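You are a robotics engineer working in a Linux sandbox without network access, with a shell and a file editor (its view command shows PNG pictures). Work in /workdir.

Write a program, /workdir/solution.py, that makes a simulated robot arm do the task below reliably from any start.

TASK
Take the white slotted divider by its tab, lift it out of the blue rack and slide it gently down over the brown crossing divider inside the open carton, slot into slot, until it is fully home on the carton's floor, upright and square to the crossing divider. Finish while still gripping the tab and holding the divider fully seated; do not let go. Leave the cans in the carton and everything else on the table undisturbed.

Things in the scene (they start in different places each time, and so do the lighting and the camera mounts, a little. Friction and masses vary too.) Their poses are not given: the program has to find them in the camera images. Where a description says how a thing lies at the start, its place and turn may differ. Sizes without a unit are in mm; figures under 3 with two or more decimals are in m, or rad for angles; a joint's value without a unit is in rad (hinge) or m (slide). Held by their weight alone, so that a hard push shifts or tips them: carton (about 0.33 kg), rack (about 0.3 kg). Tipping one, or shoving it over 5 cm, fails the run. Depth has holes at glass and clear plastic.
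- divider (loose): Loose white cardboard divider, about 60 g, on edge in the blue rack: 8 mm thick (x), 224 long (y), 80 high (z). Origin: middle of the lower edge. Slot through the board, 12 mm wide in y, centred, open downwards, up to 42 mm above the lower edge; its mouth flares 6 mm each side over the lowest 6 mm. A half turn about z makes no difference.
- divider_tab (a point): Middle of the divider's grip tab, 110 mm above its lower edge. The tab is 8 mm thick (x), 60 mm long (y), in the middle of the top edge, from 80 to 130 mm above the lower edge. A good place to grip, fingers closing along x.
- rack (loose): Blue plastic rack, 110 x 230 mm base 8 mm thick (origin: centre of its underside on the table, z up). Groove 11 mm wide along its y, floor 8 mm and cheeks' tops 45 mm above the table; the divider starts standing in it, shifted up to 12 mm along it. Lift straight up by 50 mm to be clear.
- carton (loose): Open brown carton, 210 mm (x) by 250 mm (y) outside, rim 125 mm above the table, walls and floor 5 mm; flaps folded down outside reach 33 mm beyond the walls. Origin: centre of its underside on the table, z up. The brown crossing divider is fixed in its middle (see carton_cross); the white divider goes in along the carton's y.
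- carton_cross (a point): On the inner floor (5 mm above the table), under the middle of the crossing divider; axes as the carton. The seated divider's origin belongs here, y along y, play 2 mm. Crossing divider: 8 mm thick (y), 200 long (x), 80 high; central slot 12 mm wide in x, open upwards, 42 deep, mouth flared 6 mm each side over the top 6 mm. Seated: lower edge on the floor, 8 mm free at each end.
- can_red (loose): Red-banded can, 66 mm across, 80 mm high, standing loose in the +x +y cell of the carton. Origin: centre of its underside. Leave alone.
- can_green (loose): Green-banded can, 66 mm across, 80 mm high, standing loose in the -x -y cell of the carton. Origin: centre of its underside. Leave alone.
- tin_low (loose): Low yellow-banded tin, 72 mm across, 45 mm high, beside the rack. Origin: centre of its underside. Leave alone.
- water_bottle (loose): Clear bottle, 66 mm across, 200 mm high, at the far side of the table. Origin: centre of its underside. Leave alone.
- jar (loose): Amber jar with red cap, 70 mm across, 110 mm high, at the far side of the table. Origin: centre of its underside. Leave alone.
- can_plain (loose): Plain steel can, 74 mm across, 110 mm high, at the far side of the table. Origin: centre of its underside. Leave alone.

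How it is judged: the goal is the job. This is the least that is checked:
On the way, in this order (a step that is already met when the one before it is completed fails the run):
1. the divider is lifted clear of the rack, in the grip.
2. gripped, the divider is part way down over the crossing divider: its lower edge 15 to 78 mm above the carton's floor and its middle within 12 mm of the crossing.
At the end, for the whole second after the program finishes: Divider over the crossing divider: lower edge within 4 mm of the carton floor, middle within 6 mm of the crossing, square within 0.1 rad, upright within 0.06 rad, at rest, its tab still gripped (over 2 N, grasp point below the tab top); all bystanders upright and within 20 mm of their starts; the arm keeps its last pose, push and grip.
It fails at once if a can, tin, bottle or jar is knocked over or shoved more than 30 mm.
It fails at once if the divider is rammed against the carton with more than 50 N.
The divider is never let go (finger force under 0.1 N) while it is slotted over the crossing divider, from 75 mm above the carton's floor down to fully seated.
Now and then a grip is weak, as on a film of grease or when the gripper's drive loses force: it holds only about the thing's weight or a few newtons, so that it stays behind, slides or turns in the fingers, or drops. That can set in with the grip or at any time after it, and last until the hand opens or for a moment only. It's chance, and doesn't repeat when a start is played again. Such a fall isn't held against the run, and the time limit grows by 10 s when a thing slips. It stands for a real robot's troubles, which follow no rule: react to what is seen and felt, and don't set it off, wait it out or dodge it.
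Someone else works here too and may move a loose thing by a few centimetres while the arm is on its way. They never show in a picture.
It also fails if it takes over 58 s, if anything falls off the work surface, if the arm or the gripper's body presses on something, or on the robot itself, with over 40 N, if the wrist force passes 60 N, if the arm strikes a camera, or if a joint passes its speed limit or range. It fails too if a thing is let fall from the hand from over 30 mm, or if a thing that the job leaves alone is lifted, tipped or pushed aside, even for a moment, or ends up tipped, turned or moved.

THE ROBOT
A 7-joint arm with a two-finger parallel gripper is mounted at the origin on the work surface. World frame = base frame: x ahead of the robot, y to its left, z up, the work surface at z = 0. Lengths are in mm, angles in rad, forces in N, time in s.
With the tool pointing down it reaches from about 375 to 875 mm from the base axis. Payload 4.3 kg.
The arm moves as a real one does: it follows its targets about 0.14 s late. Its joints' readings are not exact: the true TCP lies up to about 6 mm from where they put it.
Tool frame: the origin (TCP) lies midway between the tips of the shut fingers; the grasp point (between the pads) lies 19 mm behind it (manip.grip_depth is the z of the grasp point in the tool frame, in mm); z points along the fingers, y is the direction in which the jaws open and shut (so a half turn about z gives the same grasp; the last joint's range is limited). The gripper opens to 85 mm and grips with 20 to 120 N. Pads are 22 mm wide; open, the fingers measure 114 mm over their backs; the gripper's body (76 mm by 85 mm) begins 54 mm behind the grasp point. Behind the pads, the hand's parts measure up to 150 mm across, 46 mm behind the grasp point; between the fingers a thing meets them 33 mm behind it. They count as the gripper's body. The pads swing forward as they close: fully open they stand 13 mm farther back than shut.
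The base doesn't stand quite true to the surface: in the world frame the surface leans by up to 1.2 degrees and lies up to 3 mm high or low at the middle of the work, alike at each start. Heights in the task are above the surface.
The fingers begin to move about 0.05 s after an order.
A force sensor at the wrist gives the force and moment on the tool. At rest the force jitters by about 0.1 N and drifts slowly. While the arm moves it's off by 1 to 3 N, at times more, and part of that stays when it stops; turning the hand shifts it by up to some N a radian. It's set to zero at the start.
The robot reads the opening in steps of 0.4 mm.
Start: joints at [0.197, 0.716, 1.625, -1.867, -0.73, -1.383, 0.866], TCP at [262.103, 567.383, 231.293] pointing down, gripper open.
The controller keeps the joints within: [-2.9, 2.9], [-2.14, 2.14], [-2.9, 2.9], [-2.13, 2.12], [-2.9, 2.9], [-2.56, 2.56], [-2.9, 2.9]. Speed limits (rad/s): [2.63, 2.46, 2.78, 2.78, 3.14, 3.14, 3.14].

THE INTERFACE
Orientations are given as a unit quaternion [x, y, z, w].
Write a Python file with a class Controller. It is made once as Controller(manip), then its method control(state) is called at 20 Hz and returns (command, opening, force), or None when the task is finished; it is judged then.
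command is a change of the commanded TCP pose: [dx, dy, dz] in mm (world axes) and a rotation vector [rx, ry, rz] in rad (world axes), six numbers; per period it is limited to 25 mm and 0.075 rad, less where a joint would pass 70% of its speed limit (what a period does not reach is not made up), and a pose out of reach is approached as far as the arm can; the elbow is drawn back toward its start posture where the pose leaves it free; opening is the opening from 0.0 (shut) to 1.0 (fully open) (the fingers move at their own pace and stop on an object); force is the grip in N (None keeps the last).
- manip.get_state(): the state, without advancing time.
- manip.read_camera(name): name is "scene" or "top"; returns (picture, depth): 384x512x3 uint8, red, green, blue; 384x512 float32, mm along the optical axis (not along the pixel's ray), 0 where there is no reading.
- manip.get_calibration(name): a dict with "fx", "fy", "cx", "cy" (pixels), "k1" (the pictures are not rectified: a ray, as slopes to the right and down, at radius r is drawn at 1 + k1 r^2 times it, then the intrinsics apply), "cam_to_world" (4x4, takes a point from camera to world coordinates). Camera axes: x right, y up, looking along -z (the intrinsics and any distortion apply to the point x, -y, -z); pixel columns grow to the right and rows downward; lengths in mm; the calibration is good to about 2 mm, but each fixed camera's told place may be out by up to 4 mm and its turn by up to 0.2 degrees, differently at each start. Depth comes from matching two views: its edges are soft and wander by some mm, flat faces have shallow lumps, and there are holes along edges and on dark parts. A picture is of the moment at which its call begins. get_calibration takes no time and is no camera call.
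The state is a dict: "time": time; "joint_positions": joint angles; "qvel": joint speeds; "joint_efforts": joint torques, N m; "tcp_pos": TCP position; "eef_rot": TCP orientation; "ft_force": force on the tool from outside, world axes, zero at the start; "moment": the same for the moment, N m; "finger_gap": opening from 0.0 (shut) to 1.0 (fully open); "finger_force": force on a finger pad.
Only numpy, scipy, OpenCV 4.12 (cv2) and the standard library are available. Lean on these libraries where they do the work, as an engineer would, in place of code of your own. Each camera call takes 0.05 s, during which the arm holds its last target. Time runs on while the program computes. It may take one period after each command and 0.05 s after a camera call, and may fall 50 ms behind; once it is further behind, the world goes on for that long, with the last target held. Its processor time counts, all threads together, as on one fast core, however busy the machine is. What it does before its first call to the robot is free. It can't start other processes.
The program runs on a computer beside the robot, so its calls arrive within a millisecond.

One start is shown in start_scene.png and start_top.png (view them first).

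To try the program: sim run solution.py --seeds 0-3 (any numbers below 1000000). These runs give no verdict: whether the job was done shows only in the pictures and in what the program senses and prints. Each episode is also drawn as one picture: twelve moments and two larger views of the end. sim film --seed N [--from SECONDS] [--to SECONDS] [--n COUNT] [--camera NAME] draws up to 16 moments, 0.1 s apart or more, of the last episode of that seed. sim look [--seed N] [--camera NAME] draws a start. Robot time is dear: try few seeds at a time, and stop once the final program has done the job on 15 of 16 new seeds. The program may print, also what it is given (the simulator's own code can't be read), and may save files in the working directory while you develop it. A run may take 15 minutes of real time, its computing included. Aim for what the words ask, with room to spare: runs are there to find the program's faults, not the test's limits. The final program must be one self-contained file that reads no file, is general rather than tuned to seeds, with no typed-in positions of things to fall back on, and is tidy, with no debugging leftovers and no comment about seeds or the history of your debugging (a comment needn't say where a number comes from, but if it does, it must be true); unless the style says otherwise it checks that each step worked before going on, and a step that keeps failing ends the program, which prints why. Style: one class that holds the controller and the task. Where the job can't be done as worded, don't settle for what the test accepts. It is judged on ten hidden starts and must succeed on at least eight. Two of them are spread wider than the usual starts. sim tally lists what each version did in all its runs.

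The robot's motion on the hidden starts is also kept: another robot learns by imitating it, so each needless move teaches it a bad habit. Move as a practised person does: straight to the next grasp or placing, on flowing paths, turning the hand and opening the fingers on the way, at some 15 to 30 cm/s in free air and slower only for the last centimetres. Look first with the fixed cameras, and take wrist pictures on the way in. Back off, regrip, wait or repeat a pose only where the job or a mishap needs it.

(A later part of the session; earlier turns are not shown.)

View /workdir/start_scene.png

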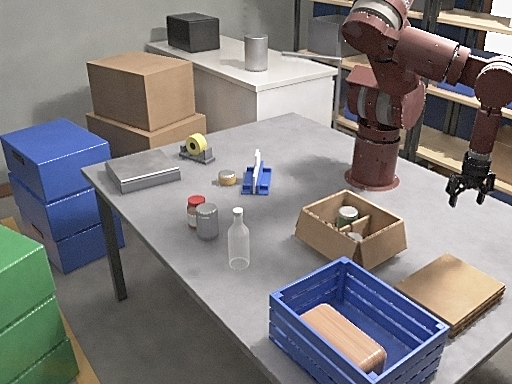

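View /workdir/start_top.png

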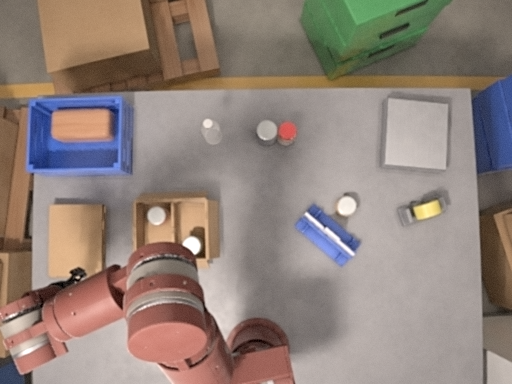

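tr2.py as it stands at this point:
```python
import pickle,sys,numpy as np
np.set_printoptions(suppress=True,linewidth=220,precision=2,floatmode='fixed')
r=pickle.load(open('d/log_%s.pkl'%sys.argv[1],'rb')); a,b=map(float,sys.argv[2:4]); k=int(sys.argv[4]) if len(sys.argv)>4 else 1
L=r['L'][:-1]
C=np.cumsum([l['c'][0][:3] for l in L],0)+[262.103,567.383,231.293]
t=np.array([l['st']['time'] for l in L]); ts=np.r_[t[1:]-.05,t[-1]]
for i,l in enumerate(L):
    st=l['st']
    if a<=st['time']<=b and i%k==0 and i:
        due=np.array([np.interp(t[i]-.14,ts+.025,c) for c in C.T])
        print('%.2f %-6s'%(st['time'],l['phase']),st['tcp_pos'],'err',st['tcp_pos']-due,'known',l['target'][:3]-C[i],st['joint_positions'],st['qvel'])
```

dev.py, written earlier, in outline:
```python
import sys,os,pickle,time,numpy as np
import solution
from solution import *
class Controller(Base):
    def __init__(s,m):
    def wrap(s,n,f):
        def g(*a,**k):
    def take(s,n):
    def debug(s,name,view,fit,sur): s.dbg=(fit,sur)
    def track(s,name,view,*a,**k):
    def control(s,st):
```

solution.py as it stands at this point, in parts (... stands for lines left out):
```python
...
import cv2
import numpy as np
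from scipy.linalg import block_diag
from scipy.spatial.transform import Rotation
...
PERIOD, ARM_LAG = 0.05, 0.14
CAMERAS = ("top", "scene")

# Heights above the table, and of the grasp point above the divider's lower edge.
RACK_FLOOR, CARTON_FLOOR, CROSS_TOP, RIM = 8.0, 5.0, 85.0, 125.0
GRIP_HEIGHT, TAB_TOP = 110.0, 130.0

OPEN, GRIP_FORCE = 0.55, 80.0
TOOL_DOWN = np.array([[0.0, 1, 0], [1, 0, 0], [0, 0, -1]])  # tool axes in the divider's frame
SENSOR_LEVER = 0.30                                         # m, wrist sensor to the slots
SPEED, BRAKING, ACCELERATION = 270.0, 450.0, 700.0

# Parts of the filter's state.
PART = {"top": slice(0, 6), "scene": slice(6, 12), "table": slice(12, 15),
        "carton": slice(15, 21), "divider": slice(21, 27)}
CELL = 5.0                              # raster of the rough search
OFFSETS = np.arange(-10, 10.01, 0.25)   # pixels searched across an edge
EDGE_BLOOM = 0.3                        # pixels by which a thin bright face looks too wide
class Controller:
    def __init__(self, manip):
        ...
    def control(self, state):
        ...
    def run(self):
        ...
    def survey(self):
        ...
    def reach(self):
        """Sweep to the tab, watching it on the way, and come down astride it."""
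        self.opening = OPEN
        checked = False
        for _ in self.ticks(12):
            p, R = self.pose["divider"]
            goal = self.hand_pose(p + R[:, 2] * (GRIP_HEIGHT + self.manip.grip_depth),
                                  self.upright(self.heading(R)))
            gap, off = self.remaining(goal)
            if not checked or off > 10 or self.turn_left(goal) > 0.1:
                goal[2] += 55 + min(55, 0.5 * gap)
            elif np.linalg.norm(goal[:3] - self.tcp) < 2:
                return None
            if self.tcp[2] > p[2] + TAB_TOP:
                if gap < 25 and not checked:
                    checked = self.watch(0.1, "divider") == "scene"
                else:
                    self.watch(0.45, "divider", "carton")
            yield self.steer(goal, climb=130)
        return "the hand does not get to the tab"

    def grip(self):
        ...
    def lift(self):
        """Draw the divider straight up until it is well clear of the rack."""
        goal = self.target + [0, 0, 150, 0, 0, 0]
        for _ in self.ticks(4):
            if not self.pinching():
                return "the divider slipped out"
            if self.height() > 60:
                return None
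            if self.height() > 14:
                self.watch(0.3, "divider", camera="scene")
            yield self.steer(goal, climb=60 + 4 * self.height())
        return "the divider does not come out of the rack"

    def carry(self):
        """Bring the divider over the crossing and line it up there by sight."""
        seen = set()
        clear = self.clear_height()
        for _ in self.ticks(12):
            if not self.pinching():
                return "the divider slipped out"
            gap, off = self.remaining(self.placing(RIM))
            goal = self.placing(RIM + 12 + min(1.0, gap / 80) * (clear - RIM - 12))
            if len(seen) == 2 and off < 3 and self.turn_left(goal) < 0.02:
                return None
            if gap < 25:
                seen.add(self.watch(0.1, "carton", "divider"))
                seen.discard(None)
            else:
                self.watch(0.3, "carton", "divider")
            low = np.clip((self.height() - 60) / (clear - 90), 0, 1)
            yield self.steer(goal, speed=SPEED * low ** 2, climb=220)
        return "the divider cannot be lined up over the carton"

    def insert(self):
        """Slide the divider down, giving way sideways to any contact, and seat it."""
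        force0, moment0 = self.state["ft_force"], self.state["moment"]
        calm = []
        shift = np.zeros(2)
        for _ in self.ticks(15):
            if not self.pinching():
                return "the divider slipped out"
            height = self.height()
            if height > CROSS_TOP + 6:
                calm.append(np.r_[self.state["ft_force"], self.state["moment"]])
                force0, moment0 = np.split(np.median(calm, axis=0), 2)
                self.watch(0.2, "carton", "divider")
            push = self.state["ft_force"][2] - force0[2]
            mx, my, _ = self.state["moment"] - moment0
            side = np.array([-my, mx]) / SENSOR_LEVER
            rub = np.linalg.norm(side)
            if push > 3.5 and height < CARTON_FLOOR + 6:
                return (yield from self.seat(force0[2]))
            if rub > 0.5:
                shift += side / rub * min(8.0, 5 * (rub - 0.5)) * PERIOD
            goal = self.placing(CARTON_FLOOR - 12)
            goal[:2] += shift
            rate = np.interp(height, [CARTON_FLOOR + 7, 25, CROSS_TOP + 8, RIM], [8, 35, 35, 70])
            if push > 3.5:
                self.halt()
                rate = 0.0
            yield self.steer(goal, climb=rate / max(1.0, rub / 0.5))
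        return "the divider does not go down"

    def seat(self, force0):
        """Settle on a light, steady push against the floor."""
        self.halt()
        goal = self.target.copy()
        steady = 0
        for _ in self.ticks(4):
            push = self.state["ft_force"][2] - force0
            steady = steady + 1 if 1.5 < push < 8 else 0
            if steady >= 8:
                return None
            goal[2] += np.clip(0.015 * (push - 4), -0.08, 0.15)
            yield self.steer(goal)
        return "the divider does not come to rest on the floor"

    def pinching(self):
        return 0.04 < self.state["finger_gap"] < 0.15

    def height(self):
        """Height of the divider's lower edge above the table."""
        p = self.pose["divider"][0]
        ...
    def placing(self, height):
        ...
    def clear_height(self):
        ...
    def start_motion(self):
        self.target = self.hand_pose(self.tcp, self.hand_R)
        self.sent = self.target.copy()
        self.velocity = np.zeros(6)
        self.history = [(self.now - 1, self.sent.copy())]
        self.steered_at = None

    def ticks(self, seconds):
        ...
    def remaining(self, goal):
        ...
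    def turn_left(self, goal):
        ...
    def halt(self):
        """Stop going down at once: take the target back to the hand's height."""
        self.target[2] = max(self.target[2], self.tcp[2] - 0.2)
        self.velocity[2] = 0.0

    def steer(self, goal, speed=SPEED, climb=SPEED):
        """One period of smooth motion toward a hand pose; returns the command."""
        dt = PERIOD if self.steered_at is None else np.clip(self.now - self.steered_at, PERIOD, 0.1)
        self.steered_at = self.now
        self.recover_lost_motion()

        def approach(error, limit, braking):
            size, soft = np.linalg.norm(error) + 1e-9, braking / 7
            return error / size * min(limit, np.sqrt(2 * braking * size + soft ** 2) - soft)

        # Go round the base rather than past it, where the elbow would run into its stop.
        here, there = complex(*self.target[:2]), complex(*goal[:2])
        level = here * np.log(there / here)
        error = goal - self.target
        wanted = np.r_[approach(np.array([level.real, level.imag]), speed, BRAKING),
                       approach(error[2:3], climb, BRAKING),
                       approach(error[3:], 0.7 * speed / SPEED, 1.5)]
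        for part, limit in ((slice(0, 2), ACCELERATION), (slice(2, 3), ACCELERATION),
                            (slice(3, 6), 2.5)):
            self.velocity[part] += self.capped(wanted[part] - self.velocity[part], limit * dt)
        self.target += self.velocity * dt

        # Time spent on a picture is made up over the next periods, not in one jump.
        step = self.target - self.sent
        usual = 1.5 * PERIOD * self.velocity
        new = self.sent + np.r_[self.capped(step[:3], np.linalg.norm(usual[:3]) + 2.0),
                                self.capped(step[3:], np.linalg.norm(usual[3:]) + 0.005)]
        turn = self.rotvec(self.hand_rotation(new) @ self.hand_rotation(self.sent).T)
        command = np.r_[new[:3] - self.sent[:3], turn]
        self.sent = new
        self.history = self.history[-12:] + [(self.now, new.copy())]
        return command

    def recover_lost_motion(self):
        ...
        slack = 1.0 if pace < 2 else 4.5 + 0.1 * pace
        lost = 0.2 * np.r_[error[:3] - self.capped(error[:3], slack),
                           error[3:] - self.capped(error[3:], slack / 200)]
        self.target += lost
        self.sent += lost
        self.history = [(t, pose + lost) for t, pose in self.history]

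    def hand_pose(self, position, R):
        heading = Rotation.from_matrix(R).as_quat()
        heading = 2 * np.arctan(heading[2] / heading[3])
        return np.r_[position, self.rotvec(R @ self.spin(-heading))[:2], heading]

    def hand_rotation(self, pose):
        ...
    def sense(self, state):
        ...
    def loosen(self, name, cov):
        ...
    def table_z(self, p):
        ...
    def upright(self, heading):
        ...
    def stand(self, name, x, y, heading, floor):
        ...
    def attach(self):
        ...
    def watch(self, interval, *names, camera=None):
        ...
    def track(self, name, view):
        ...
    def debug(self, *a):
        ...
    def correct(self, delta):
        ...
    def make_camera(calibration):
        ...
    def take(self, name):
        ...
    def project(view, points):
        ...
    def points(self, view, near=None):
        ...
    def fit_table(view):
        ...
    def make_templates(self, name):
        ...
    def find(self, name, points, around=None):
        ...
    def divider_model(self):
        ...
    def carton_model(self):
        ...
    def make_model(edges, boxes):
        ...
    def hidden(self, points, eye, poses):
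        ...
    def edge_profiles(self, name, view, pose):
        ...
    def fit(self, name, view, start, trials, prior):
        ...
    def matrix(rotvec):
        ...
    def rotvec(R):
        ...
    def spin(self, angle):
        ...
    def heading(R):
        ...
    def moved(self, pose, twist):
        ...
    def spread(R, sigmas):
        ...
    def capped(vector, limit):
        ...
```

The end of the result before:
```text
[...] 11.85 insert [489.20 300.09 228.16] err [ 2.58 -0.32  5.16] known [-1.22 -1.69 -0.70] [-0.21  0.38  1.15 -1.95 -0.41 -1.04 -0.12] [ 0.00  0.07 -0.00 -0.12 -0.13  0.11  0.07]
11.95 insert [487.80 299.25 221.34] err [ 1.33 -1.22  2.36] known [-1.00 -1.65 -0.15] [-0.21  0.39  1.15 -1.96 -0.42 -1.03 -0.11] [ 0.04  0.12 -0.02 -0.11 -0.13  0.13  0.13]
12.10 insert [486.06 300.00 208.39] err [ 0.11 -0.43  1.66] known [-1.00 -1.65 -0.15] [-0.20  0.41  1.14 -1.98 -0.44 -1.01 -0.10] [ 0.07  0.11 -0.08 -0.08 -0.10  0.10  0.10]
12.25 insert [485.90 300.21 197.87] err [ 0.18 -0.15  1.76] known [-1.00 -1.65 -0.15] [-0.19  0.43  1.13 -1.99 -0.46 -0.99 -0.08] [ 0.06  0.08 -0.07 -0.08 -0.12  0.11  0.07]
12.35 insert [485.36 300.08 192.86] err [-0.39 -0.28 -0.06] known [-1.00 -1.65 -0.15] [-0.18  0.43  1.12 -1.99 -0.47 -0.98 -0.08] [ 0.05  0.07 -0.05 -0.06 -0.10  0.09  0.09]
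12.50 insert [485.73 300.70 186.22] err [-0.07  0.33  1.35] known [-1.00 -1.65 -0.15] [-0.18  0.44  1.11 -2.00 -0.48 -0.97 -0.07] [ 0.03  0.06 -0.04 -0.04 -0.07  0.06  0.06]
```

```bash
cd /workdir; python3 tr2.py 4424_25 6.6 7.8 1;python3 tr2.py 4328_153 4.9 6 2; python3 - <<'E'
import pickle,numpy as np
np.set_printoptions(suppress=True,linewidth=220,precision=3,floatmode='fixed')
r=pickle.load(open('d/r02.pkl','rb'))
for st,c in r['log']:
    if 7.1<st['time']<8.3: print('%.2f'%st['time'],st['tcp_pos'],st['joint_positions'],st['joint_efforts'].round(1))
r=pickle.load(open('d/log_4477_249.pkl','rb'))
for l in r['L']:
    st=l['st']
    if 6.5<st['time']<7.5: print('%.2f'%st['time'],st['tcp_pos'],st['joint_positions'],st['joint_efforts'].round(1))
E
```

```text
6.62 grip   [ 508.10 -198.08   95.86] err [ 1.46 -0.42  0.56] known [1.05 0.13 1.20] [-1.00  0.56  0.96 -2.12 -0.64 -0.79 -0.89] [ 0.00 -0.00 -0.00  0.00  0.00  0.00 -0.00]
6.67 grip   [ 508.11 -198.06   95.88] err [ 1.47 -0.42  0.57] known [1.05 0.13 1.20] [-1.00  0.56  0.96 -2.12 -0.64 -0.79 -0.89] [ 0.00 -0.00 -0.00  0.00  0.00  0.00  0.00]
6.72 lift   [ 508.08 -198.08   95.90] err [ 1.44 -0.44  0.58] known [1.05 0.13 1.20] [-1.00  0.56  0.96 -2.12 -0.64 -0.79 -0.89] [ 0.00 -0.00  0.00 -0.00  0.00 -0.00 -0.00]
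6.77 lift   [ 508.17 -198.10   95.99] err [ 1.53 -0.46  0.67] known [1.05 0.13 1.20] [-1.00  0.55  0.96 -2.12 -0.64 -0.79 -0.89] [-0.00 -0.00  0.00 -0.00  0.00 -0.00  0.06]
6.82 lift   [ 508.08 -198.01   96.10] err [ 1.45 -0.37  0.77] known [1.05 0.13 1.20] [-1.00  0.55  0.96 -2.12 -0.64 -0.79 -0.89] [-0.00 -0.01 -0.00  0.00  0.05 -0.00 -0.24]
6.87 lift   [ 507.82 -197.59   96.55] err [1.19 0.04 0.00] known [1.05 0.13 1.20] [-1.00  0.55  0.96 -2.12 -0.64 -0.79 -0.89] [-0.00 -0.04  0.00 -0.00  0.09  0.01  0.47]
6.92 lift   [ 507.42 -196.65   97.81] err [ 0.79  0.98 -1.72] known [1.05 0.13 1.20] [-1.00  0.55  0.96 -2.12 -0.63 -0.79 -0.90] [-0.03 -0.09  0.05 -0.00  0.15 -0.07 -0.50]
6.97 lift   [ 505.98 -195.75  100.37] err [-0.65  1.89 -3.47] known [1.01 0.18 1.02] [-1.00  0.54  0.96 -2.12 -0.62 -0.80 -0.90] [-0.06 -0.14  0.12 -0.00  0.22 -0.16 -0.48]
7.02 lift   [ 503.81 -194.97  104.11] err [-2.82  2.66 -4.44] known [0.83 0.29 0.66] [-1.00  0.54  0.97 -2.12 -0.61 -0.81 -0.91] [-0.10 -0.18  0.18 -0.00  0.24 -0.20 -0.15]
7.12 lift   [ 500.93 -193.73  113.43] err [-5.71  3.92 -5.38] known [0.43 0.51 2.10] [-1.02  0.52  0.99 -2.12 -0.59 -0.82 -0.93] [-0.12 -0.18  0.17  0.00  0.19 -0.13 -0.11]
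7.17 lift   [ 500.33 -193.76  117.62] err [-6.34  3.91 -5.03] known [-0.05  0.76 -0.63] [-1.02  0.51  1.00 -2.12 -0.58 -0.83 -0.93] [-0.12 -0.17  0.14  0.02  0.18 -0.13 -0.18]
7.22 lift   [ 498.88 -194.29  122.35] err [-7.82  3.41 -3.42] known [-0.61  0.95 -1.49] [-1.03  0.50  1.01 -2.12 -0.57 -0.84 -0.94] [-0.15 -0.21  0.17  0.08  0.32 -0.26 -0.29]
7.27 lift   [ 496.92 -194.77  129.15] err [-10.04   3.07  -7.47] known [-1.30  1.11 -2.38] [-1.04  0.49  1.02 -2.11 -0.55 -0.86 -0.96] [-0.19 -0.28  0.23  0.15  0.47 -0.37 -0.32]
7.32 lift   [ 495.99 -194.93  138.20] err [-11.26   3.07 -10.37] known [-2.02  1.26 -3.33] [-1.05  0.47  1.03 -2.10 -0.52 -0.87 -0.98] [-0.22 -0.33  0.27  0.21  0.51 -0.39 -0.33]
7.42 carry  [ 498.89 -195.37  159.25] err [ -9.06   2.91 -10.32] known [-2.30  1.45 -1.17] [-1.07  0.44  1.06 -2.08 -0.48 -0.91 -1.01] [-0.17 -0.31  0.23  0.21  0.34 -0.27 -0.22]
7.47 carry  [ 501.18 -196.11  168.33] err [-7.09  2.26 -8.20] known [-2.44  1.35 -4.11] [-1.08  0.42  1.07 -2.07 -0.46 -0.92 -1.02] [-0.15 -0.27  0.18  0.19  0.29 -0.26 -0.28]
7.52 carry  [ 501.67 -196.67  176.89] err [-6.86  1.77 -4.80] known [-2.44  1.35 -4.11] [-1.08  0.41  1.08 -2.06 -0.44 -0.94 -1.03] [-0.17 -0.29  0.19  0.20  0.39 -0.37 -0.35]
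7.57 carry  [ 500.59 -196.48  186.20] err [-8.18  1.50 -8.31] known [-2.48  1.35 -4.19] [-1.09  0.39  1.09 -2.05 -0.42 -0.96 -1.05] [-0.18 -0.32  0.21  0.23  0.47 -0.43 -0.34]
7.62 carry  [ 500.04 -195.26  196.10] err [ -9.11   1.52 -10.48] known [-2.61  1.33 -4.39] [-1.10  0.38  1.10 -2.04 -0.40 -0.98 -1.07] [-0.16 -0.32  0.21  0.24  0.44 -0.38 -0.29]
7.72 carry  [ 503.81 -191.39  213.76] err [-7.25 -0.61 -6.91] known [-1.74  4.25 -2.97] [-1.11  0.35  1.12 -2.02 -0.37 -1.01 -1.09] [-0.05 -0.22  0.15  0.17  0.20 -0.17 -0.12]
7.77 carry  [ 506.67 -189.44  219.85] err [-5.43 -2.03 -4.46] known [-2.61  1.33 -4.39] [-1.11  0.34  1.12 -2.01 -0.36 -1.01 -1.09] [ 0.01 -0.15  0.11  0.13  0.13 -0.14 -0.04]
4.97 grip   [586.12 299.12  99.16] err [-0.28 -0.12 -0.18] known [-0.59  0.53  0.44] [-0.36  0.95  1.45 -1.89 -0.99 -1.29  0.12] [ 0.00 -0.01 -0.01  0.00  0.00  0.01  0.00]
5.07 lift   [586.11 299.14  99.32] err [-0.29 -0.10 -0.02] known [-0.59  0.53  0.44] [-0.36  0.95  1.45 -1.89 -0.99 -1.28  0.12] [ 0.00 -0.01 -0.01  0.00  0.01  0.01 -0.16]
5.17 lift   [585.50 299.05  99.82] err [-0.90 -0.19 -0.76] known [-0.59  0.53  0.44] [-0.36  0.95  1.45 -1.89 -0.99 -1.28  0.11] [-0.00 -0.04  0.00 -0.00  0.07  0.01  0.54]
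5.27 lift   [583.21 299.56 102.92] err [-3.19  0.32 -4.91] known [-0.70  0.52  0.13] [-0.36  0.94  1.45 -1.89 -0.97 -1.29  0.11] [-0.00 -0.11  0.06  0.01  0.15 -0.04 -0.06]
5.42 lift   [582.87 300.95 118.19] err [-3.56  1.71 -4.33] known [-0.85  0.53  1.94] [-0.36  0.92  1.47 -1.88 -0.95 -1.30  0.10] [-0.05 -0.14  0.15  0.09  0.13 -0.10 -0.05]
5.52 lift   [585.53 301.63 129.71] err [-0.98  2.39  0.41] known [-0.86  0.53 -0.25] [-0.37  0.90  1.49 -1.87 -0.94 -1.31  0.09] [-0.08 -0.16  0.15  0.12  0.23 -0.17 -0.13]
5.62 lift   [584.93 299.40 146.72] err [-1.70  0.16 -6.28] known [-0.88  0.52 -0.41] [-0.38  0.88  1.51 -1.85 -0.90 -1.34  0.08] [-0.11 -0.27  0.24  0.19  0.38 -0.27 -0.15]
5.77 carry  [587.28 300.61 177.96] err [ 0.62  1.37 -3.54] known [-0.88  0.52 -0.41] [-0.39  0.84  1.54 -1.82 -0.86 -1.37  0.06] [-0.07 -0.22  0.17  0.15  0.19 -0.16 -0.14]
5.87 carry  [587.71 298.35 194.73] err [ 0.63  0.17 -3.26] known [-0.88  0.52 -0.41] [-0.40  0.82  1.56 -1.81 -0.83 -1.39  0.04] [-0.12 -0.21  0.19  0.19  0.30 -0.29 -0.25]
7.12 [472.840 168.051 100.914] [ 0.017  0.463  0.547 -2.121 -0.392 -0.655 -0.538] [  2.800 -93.700 -10.600  -1.700  -6.900   5.000   0.600]
7.17 [472.834 168.039 100.901] [ 0.017  0.463  0.547 -2.121 -0.392 -0.655 -0.538] [  -2.400 -108.400   -7.300   -0.100   -5.300    3.700    0.500]
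7.22 [472.873 168.050 100.989] [ 0.017  0.463  0.547 -2.121 -0.392 -0.655 -0.537] [ -14.800 -131.600    1.000    4.000   -0.900   -0.100   -0.100]
7.28 [473.203 168.041 101.573] [ 0.017  0.462  0.547 -2.121 -0.392 -0.655 -0.538] [ -32.700 -151.400   15.400   11.400    7.100   -7.000   -0.900]
7.33 [473.145 167.584 102.868] [ 0.017  0.459  0.548 -2.121 -0.390 -0.657 -0.542] [ -41.700 -162.300   28.200   22.700   12.300  -10.800   -0.600]
7.38 [471.627 166.501 105.019] [ 0.015  0.454  0.550 -2.121 -0.384 -0.665 -0.546] [ -42.500 -163.200   32.400   38.300   11.500   -9.300   -0.800]
7.42 [469.365 165.547 108.098] [ 0.011  0.447  0.555 -2.120 -0.376 -0.676 -0.552] [ -39.200 -155.800   29.300   53.300    8.400   -6.900   -0.700]
7.47 [468.070 165.518 112.383] [ 0.007  0.438  0.561 -2.119 -0.366 -0.687 -0.559] [ -34.700 -143.600   22.800   58.700    6.300   -6.100   -0.700]
7.53 [468.457 166.245 117.858] [ 0.002  0.428  0.568 -2.115 -0.356 -0.699 -0.566] [ -30.600 -129.400   16.300   56.500    6.200   -6.600   -0.700]
7.58 [469.896 167.192 124.144] [-0.003  0.418  0.575 -2.109 -0.346 -0.711 -0.574] [ -27.400 -115.800   11.900   50.300    6.900   -7.100   -0.700]
7.62 [471.549 167.914 130.765] [-0.009  0.407  0.582 -2.102 -0.336 -0.724 -0.582] [ -25.100 -104.500   10.200   44.300    7.200   -7.000   -0.700]
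7.67 [472.805 168.225 137.352] [-0.014  0.396  0.588 -2.095 -0.326 -0.737 -0.590] [-23.600 -96.100  10.600  40.900   6.800  -6.500  -0.700]
7.72 [473.497 168.190 143.641] [-0.019  0.385  0.593 -2.089 -0.315 -0.751 -0.598] [-22.300 -90.000  12.000  40.200   6.200  -6.200  -0.700]
7.78 [473.799 168.067 149.594] [-0.024  0.375  0.598 -2.083 -0.305 -0.764 -0.606] [-21.400 -85.500  13.200  41.200   5.800  -6.200  -0.700]
7.83 [473.727 167.806 155.101] [-0.028  0.366  0.602 -2.078 -0.295 -0.778 -0.614] [-20.600 -81.900  13.600  42.700   5.500  -5.900  -0.700]
7.88 [473.549 167.694 160.258] [-0.032  0.357  0.606 -2.073 -0.286 -0.790 -0.621] [-20.000 -78.500  13.200  43.600   5.200  -5.600  -0.700]
7.92 [473.341 167.658 165.014] [-0.036  0.349  0.610 -2.068 -0.278 -0.802 -0.628] [-19.500 -74.700  12.300  43.400   4.800  -5.200  -0.700]
7.97 [473.291 167.752 169.304] [-0.039  0.342  0.613 -2.063 -0.271 -0.812 -0.634] [-19.000 -70.200  11.400  42.100   4.400  -4.900  -0.600]
8.03 [473.270 167.932 173.001] [-0.041  0.336  0.616 -2.059 -0.265 -0.821 -0.639] [-18.500 -65.000  10.600  40.000   4.000  -4.600  -0.600]
8.07 [473.383 168.107 176.034] [-0.043  0.331  0.618 -2.056 -0.260 -0.828 -0.643] [-17.800 -59.400  10.100  37.800   3.600  -4.300  -0.600]
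8.12 [473.522 168.181 178.240] [-0.044  0.328  0.620 -2.053 -0.257 -0.833 -0.645] [-17.500 -55.500  10.100  36.100   3.400  -4.100  -0.600]
8.18 [473.565 168.266 179.496] [-0.045  0.326  0.620 -2.051 -0.255 -0.836 -0.647] [-18.600 -58.300  10.900  36.300   3.700  -4.300  -0.600]
8.22 [473.438 168.231 179.887] [-0.045  0.325  0.621 -2.051 -0.254 -0.837 -0.648] [-20.700 -68.300  12.500  38.700   4.400  -5.000  -0.600]
8.28 [473.175 168.111 179.868] [-0.045  0.325  0.621 -2.051 -0.254 -0.838 -0.649] [-21.500 -68.300  13.300  39.600   4.900  -5.300  -0.700]
6.55 [ 479.920 -151.133   97.723] [-0.656  0.472  0.575 -2.121 -0.399 -0.658 -1.426] [  22.300 -105.300  -11.000  -69.300    5.400   -5.800   -0.600]
6.60 [ 479.740 -151.169   97.773] [-0.656  0.472  0.575 -2.121 -0.399 -0.659 -1.426] [  22.400 -105.100  -11.100  -71.400    5.500   -5.400   -0.600]
6.65 [ 479.521 -151.246   97.794] [-0.656  0.472  0.575 -2.121 -0.398 -0.659 -1.426] [  22.700 -105.300  -10.800  -73.200    5.300   -4.800   -0.600]
6.70 [ 479.454 -151.223   97.796] [-0.656  0.472  0.575 -2.121 -0.398 -0.659 -1.427] [  19.600 -113.000   -9.200  -74.300    5.900   -5.800   -0.500]
6.75 [ 479.336 -151.161   97.943] [-0.656  0.471  0.575 -2.121 -0.398 -0.660 -1.427] [   5.600 -135.600   -0.400  -72.300    7.800   -7.700   -0.700]
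6.80 [ 478.364 -151.139   98.561] [-0.656  0.470  0.575 -2.121 -0.395 -0.663 -1.429] [ -20.800 -162.300   17.600  -65.600    9.800   -8.700   -0.800]
6.85 [ 476.629 -150.944  100.086] [-0.656  0.466  0.575 -2.121 -0.391 -0.669 -1.434] [ -43.700 -176.300   32.900  -54.100   10.100   -8.600   -0.700]
6.90 [ 474.581 -150.336  102.722] [-0.658  0.460  0.578 -2.121 -0.383 -0.677 -1.439] [ -48.400 -171.200   36.000  -38.200    8.800   -7.800   -0.700]
6.95 [ 472.821 -149.441  106.441] [-0.662  0.452  0.584 -2.121 -0.374 -0.687 -1.445] [ -44.500 -155.200   30.200  -19.700    7.500   -7.200   -0.700]
7.05 [ 470.412 -147.897  115.562] [-0.672  0.432  0.599 -2.121 -0.357 -0.708 -1.457] [-20.800 -72.800   5.000  23.000   3.300  -4.700  -0.700]
7.10 [ 469.733 -147.775  119.716] [-0.677  0.423  0.605 -2.121 -0.350 -0.716 -1.463] [ -36.400 -116.000   12.600   56.900    9.700  -10.300   -0.900]
7.15 [ 468.513 -148.222  124.625] [-0.682  0.413  0.611 -2.118 -0.341 -0.729 -1.473] [ -48.300 -184.500   27.200   75.300   15.900  -14.500   -0.800]
7.20 [ 467.050 -148.635  131.686] [-0.690  0.401  0.618 -2.111 -0.326 -0.750 -1.486] [ -40.000 -190.700   28.900   72.400   13.000  -10.900   -0.700]
7.25 [ 466.599 -148.824  140.970] [-0.698  0.385  0.627 -2.101 -0.307 -0.775 -1.499] [ -29.000 -161.800   22.700   63.200    7.600   -7.100   -0.700]
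7.35 [ 470.154 -149.341  162.134] [-0.713  0.352  0.645 -2.077 -0.274 -0.820 -1.523] [ -5.400 -30.500   1.400  31.300   0.200  -2.300  -0.700]
7.40 [ 472.630 -149.895  171.166] [-0.719  0.337  0.651 -2.067 -0.263 -0.837 -1.532] [-21.900 -73.200   8.200  44.400   7.700 -10.000  -0.800]
7.45 [ 473.114 -150.294  179.733] [-0.724  0.324  0.657 -2.057 -0.251 -0.856 -1.544] [ -27.600 -129.200   17.200   62.600   13.100  -13.700   -0.600]
```

```bash
cd /workdir; python3 - <<'E'
s=open('solution.py').read()
def sub(a,b,new):
    global s
    i=s.index(a); j=s.index(b,i); s=s[:i]+new+s[j:]
def rep(a,b):
    global s
    assert s.count(a)==1,a; s=s.replace(a,b)
rep("OPEN, GRIP_FORCE = 0.55, 80.0","OPEN, GRIP_FORCE = 0.55, 20.0")
sub("        self.sent = self.target.copy()\n","    def ticks",'''        self.velocity = np.zeros(6)
        self.history = []

''')
sub("        dt = PERIOD if self.steered_at","        def approach",'''        self.recover_lost_motion()
        before = self.target.copy()

''')
sub("            self.velocity[part] +=","    def hand_pose",'''            self.velocity[part] += self.capped(wanted[part] - self.velocity[part], limit * PERIOD)
        self.target += self.velocity * PERIOD
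        turn = self.rotvec(self.hand_rotation(self.target) @ self.hand_rotation(before).T)
        return np.r_[self.velocity[:3] * PERIOD, turn]

    def recover_lost_motion(self):
        """The arm drops what its joints cannot do in a period: notice that when it stops short."""
        hand = self.hand_pose(self.tcp, self.hand_R)
        self.history = self.history[-9:] + [np.r_[hand, self.target]]
        scale = np.array([1, 1, 1, 200, 200, 200])
        still = len(self.history) == 10 and (np.ptp(self.history, axis=0) * np.tile(scale, 2)).max() < 2
        if still and np.linalg.norm((hand - self.target) * scale) > 2.5:
            self.target, self.history = hand, []

''')
rep('''        self.target[2] = max(self.target[2], self.tcp[2] - 0.2)
        self.velocity[2] = 0.0
''','''        back = max(0.0, self.tcp[2] - 0.1 - self.target[2])
        self.target[2] += back
        self.velocity[2] = 0.0
        return np.array([0, 0, back, 0, 0, 0])
''')
rep('''            if push > 3.5:
                self.halt()
                rate = 0.0
            yield self.steer(goal, climb=rate / max(1.0, rub / 0.5))''','''            yield self.halt() if push > 3.5 else self.steer(goal, climb=rate / max(1.0, rub / 0.5))''')
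rep("np.interp(height, [CARTON_FLOOR + 7, 25, CROSS_TOP + 8, RIM], [8, 35, 35, 70])","np.interp(height - CARTON_FLOOR, [3, 6, 11, 26, 90, 120], [2.5, 5, 12, 40, 40, 70])")
sub('        self.halt()\n        goal = self.target.copy()\n        steady',"    def pinching",'''        yield self.halt()
        goal = self.target.copy()
        for _ in self.ticks(0.5):
            yield self.steer(goal)
        return None

''')
rep("np.linalg.norm(goal[:3] - self.tcp) < 2","np.linalg.norm(goal[:3] - self.tcp) < 3")
rep('''                else:
                    self.watch(0.45, "divider", "carton")''','''                elif gap < 250:
                    self.watch(0.45, "divider", "carton")''')
rep('self.watch(0.3, "carton", "divider")','self.watch(0.35, "carton", "divider")')
rep('''            yield self.steer(goal, climb=60 + 4 * self.height())''','''            stray = np.r_[self.tcp[:2] - goal[:2], 0, 0, 0, 0]
            yield self.steer(goal - 0.6 * stray, climb=np.interp(self.height(), [10, 40, 55], [25, 80, 200]))''')
open('solution.py','w').write(s)
s=open('dev.py').read()
rep("            tag=","""            lf=[l for l in s.L if l['phase']=='lift' and l['h']<45]
            if lf: print('lift stray %.1f'%max(np.linalg.norm(l['st']['tcp_pos'][:2]-lf[0]['st']['tcp_pos'][:2]) for l in lf))
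            tag=""")
open('dev.py','w').write(s)
E
cat > push.py <<'E'
import sys; sys.path.insert(0,'/workdir')
import dev, numpy as np
class Controller(dev.Controller):
    def seat(s,f0):
        yield from dev.Base.seat(s,f0)
        o=[]
        for k in range(40):
            o.append(s.state['ft_force'][2]-f0)
            if o[-1]>42: break
            s.target[2]-=.1; yield np.array([0,0,-.1,0,0,0])
        print('push',np.array(o))
E
sim run push.py --seeds 0-2
```

```text
seed 0: ran (19.38 s, 0.28 s of it while the program computed)
  peaks (forces smoothed over 0.04 s; joint_speed as a share of its limit): {'wrist_N': 50.76, 'joint_speed': 0.35}
  printed:
    reach 0.10-5.28 None rel [ 146.2 -421.     8.2] mrad [  0.1  -2.6 381.4] inhand [ -1.7   0.4 -93.7] ff0
    grip 5.28-5.83 None rel [ 147.7 -420.4    8.2] mrad [  0.2  -2.8 381.2] inhand [  0.    0.1 -92.5] ff21
    lift 5.83-7.28 None rel [ 139.  -422.7   62.1] mrad [  0.7   5.2 378.4] inhand [ -3.   -0.4 -92.5] ff21
    carry 7.28-10.68 None rel [  1.4  -1.5 139.7] mrad [-1.2  0.5  0.6] inhand [ -0.5  -5.5 -93.1] ff21
    push [11.4 11.5 11.4 11.3 11.4 11.3 11.3 11.2 11.4 11.5  8.7 18.8 27.7 21.2 28.7 34.7 37.5 40.3 43.8]
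    seat 16.63-18.08 None rel [0.7 0.7 3.7] mrad [ 0.7 -2.3  0.6] inhand [ -1.2  -5.7 -92.9] ff27
    insert 10.68-18.08 None rel [0.7 0.7 3.7] mrad [ 0.7 -2.3  0.6] inhand [ -1.2  -5.7 -92.9] ff27
    The divider is seated and held.
    rub max 0.1 N, at heights [] end Fz 43.6
    lift stray 7.6
    log 4477_249
seed 1: ran (18.11 s, 0.31 s of it while the program computed)
  peaks (forces smoothed over 0.04 s; joint_speed as a share of its limit): {'wrist_N': 49.89, 'joint_speed': 0.31}
  printed:
    reach 0.12-3.81 None rel [183.7 484.7   7.6] mrad [  -0.9   -0.9 -595.7] inhand [ -0.4  -0.4 -93.8] ff0
    grip 3.81-4.36 None rel [183.8 484.6   7.6] mrad [  -0.9   -0.6 -596. ] inhand [  0.   -0.4 -91.2] ff22
      surprise 4.81 divider scene True 19 sup 12.5 share 0.64 [ -2.8  -5.4   4.6 -62.4  20.9  -3.7]
    lift 4.36-5.71 None rel [178.9 484.5  63.2] mrad [ -29.1   15.2 -598.4] inhand [ -1.5  -3.6 -91.3] ff25
    carry 5.71-9.36 None rel [  1.8   2.2 139.2] mrad [ 2.1  0.3 -0.2] inhand [  1.9   0.3 -95.8] ff25
    push [16.1 16.3 16.1 19.4 29.1 34.2 34.9 38.3 38.6 46.5]
    seat 15.81-16.81 None rel [-0.2 -2.6  3.7] mrad [-0.6 -1.   0.3] inhand [  1.9   1.  -95.8] ff32
    insert 9.36-16.81 None rel [-0.2 -2.6  3.7] mrad [-0.6 -1.   0.3] inhand [  1.9   1.  -95.8] ff32
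    The divider is seated and held.
    rub max 3.2 N, at heights [38.  32.7 30.5 19.3 16.3] end Fz 46.6
    lift stray 2.4
    log 4328_153
seed 2: ran (27.03 s, 0.28 s of it while the program computed)
  peaks (forces smoothed over 0.04 s; joint_speed as a share of its limit): {'wrist_N': 14.55, 'joint_speed': 0.34}
  printed:
    reach 0.10-5.53 None rel [ 142.4 -378.1    8.1] mrad [ -0.    4.9 -26.6] inhand [ -2.3   0.  -93.5] ff0
    grip 5.53-6.08 None rel [ 144.6 -378.1    8.1] mrad [ -0.1  -2.8 -26.7] inhand [  0.   -0.2 -92.6] ff20
    lift 6.08-7.53 None rel [ 138.6 -377.9   61.3] mrad [ -1.3   7.8 -32.1] inhand [ -1.   -0.6 -92.5] ff20
    carry 7.53-10.73 None rel [  1.6  -2.2 139.1] mrad [ 2.6 -0.4  0.6] inhand [ -0.1  -8.4 -93.6] ff20
      surprise 11.63 divider scene True 33 sup 20.2 share 0.81 [ -1.6  -4.1   4.8 -61.8  20.3  -0.5]
    insert 10.73-25.73 the divider does not go down rel [ 1.  -1.2 14.7] mrad [ 3.6 -2.2  1.7] inhand [ -0.6 -11.4 -88.3] ff21
    Stopped: the divider does not go down.
    rub max 4.3 N, at heights [44.3 39.1 37.4 21.1 15.  14.6 14.6 14.6 14.6 14.6 14.6 14.6 14.6 14.6 14.6 14.6 14.6 14.6 14.6 14.6 14.6 14.6 14.6 14.6 14.6 14.6 14.6 14.6 14.6 14.6 14.6 14.6 14.6 14.6 14.6 14.6 14.6 14.6 14.6
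     14.6 14.6 14.6 14.6 14.6 14.6 14.6 14.6 14.6 14.6 14.6 14.6 14.6 14.6 14.6 14.6 14.6 14.6 14.6 14.6 14.6 14.6 14.6 14.6 14.6 14.6 14.6 14.6 14.6 14.6 14.6 14.6 14.6 14.6 14.6 14.6 14.6 14.6 14.6
     14.6] end Fz 12.1
    lift stray 6.9
    log 4424_25
seed 0 drawn, picture: /workdir/pics/film_22_0.png
seed 1 drawn, picture: /workdir/pics/film_22_1.png
seed 2 drawn, picture: /workdir/pics/film_22_2.png
3 run
```

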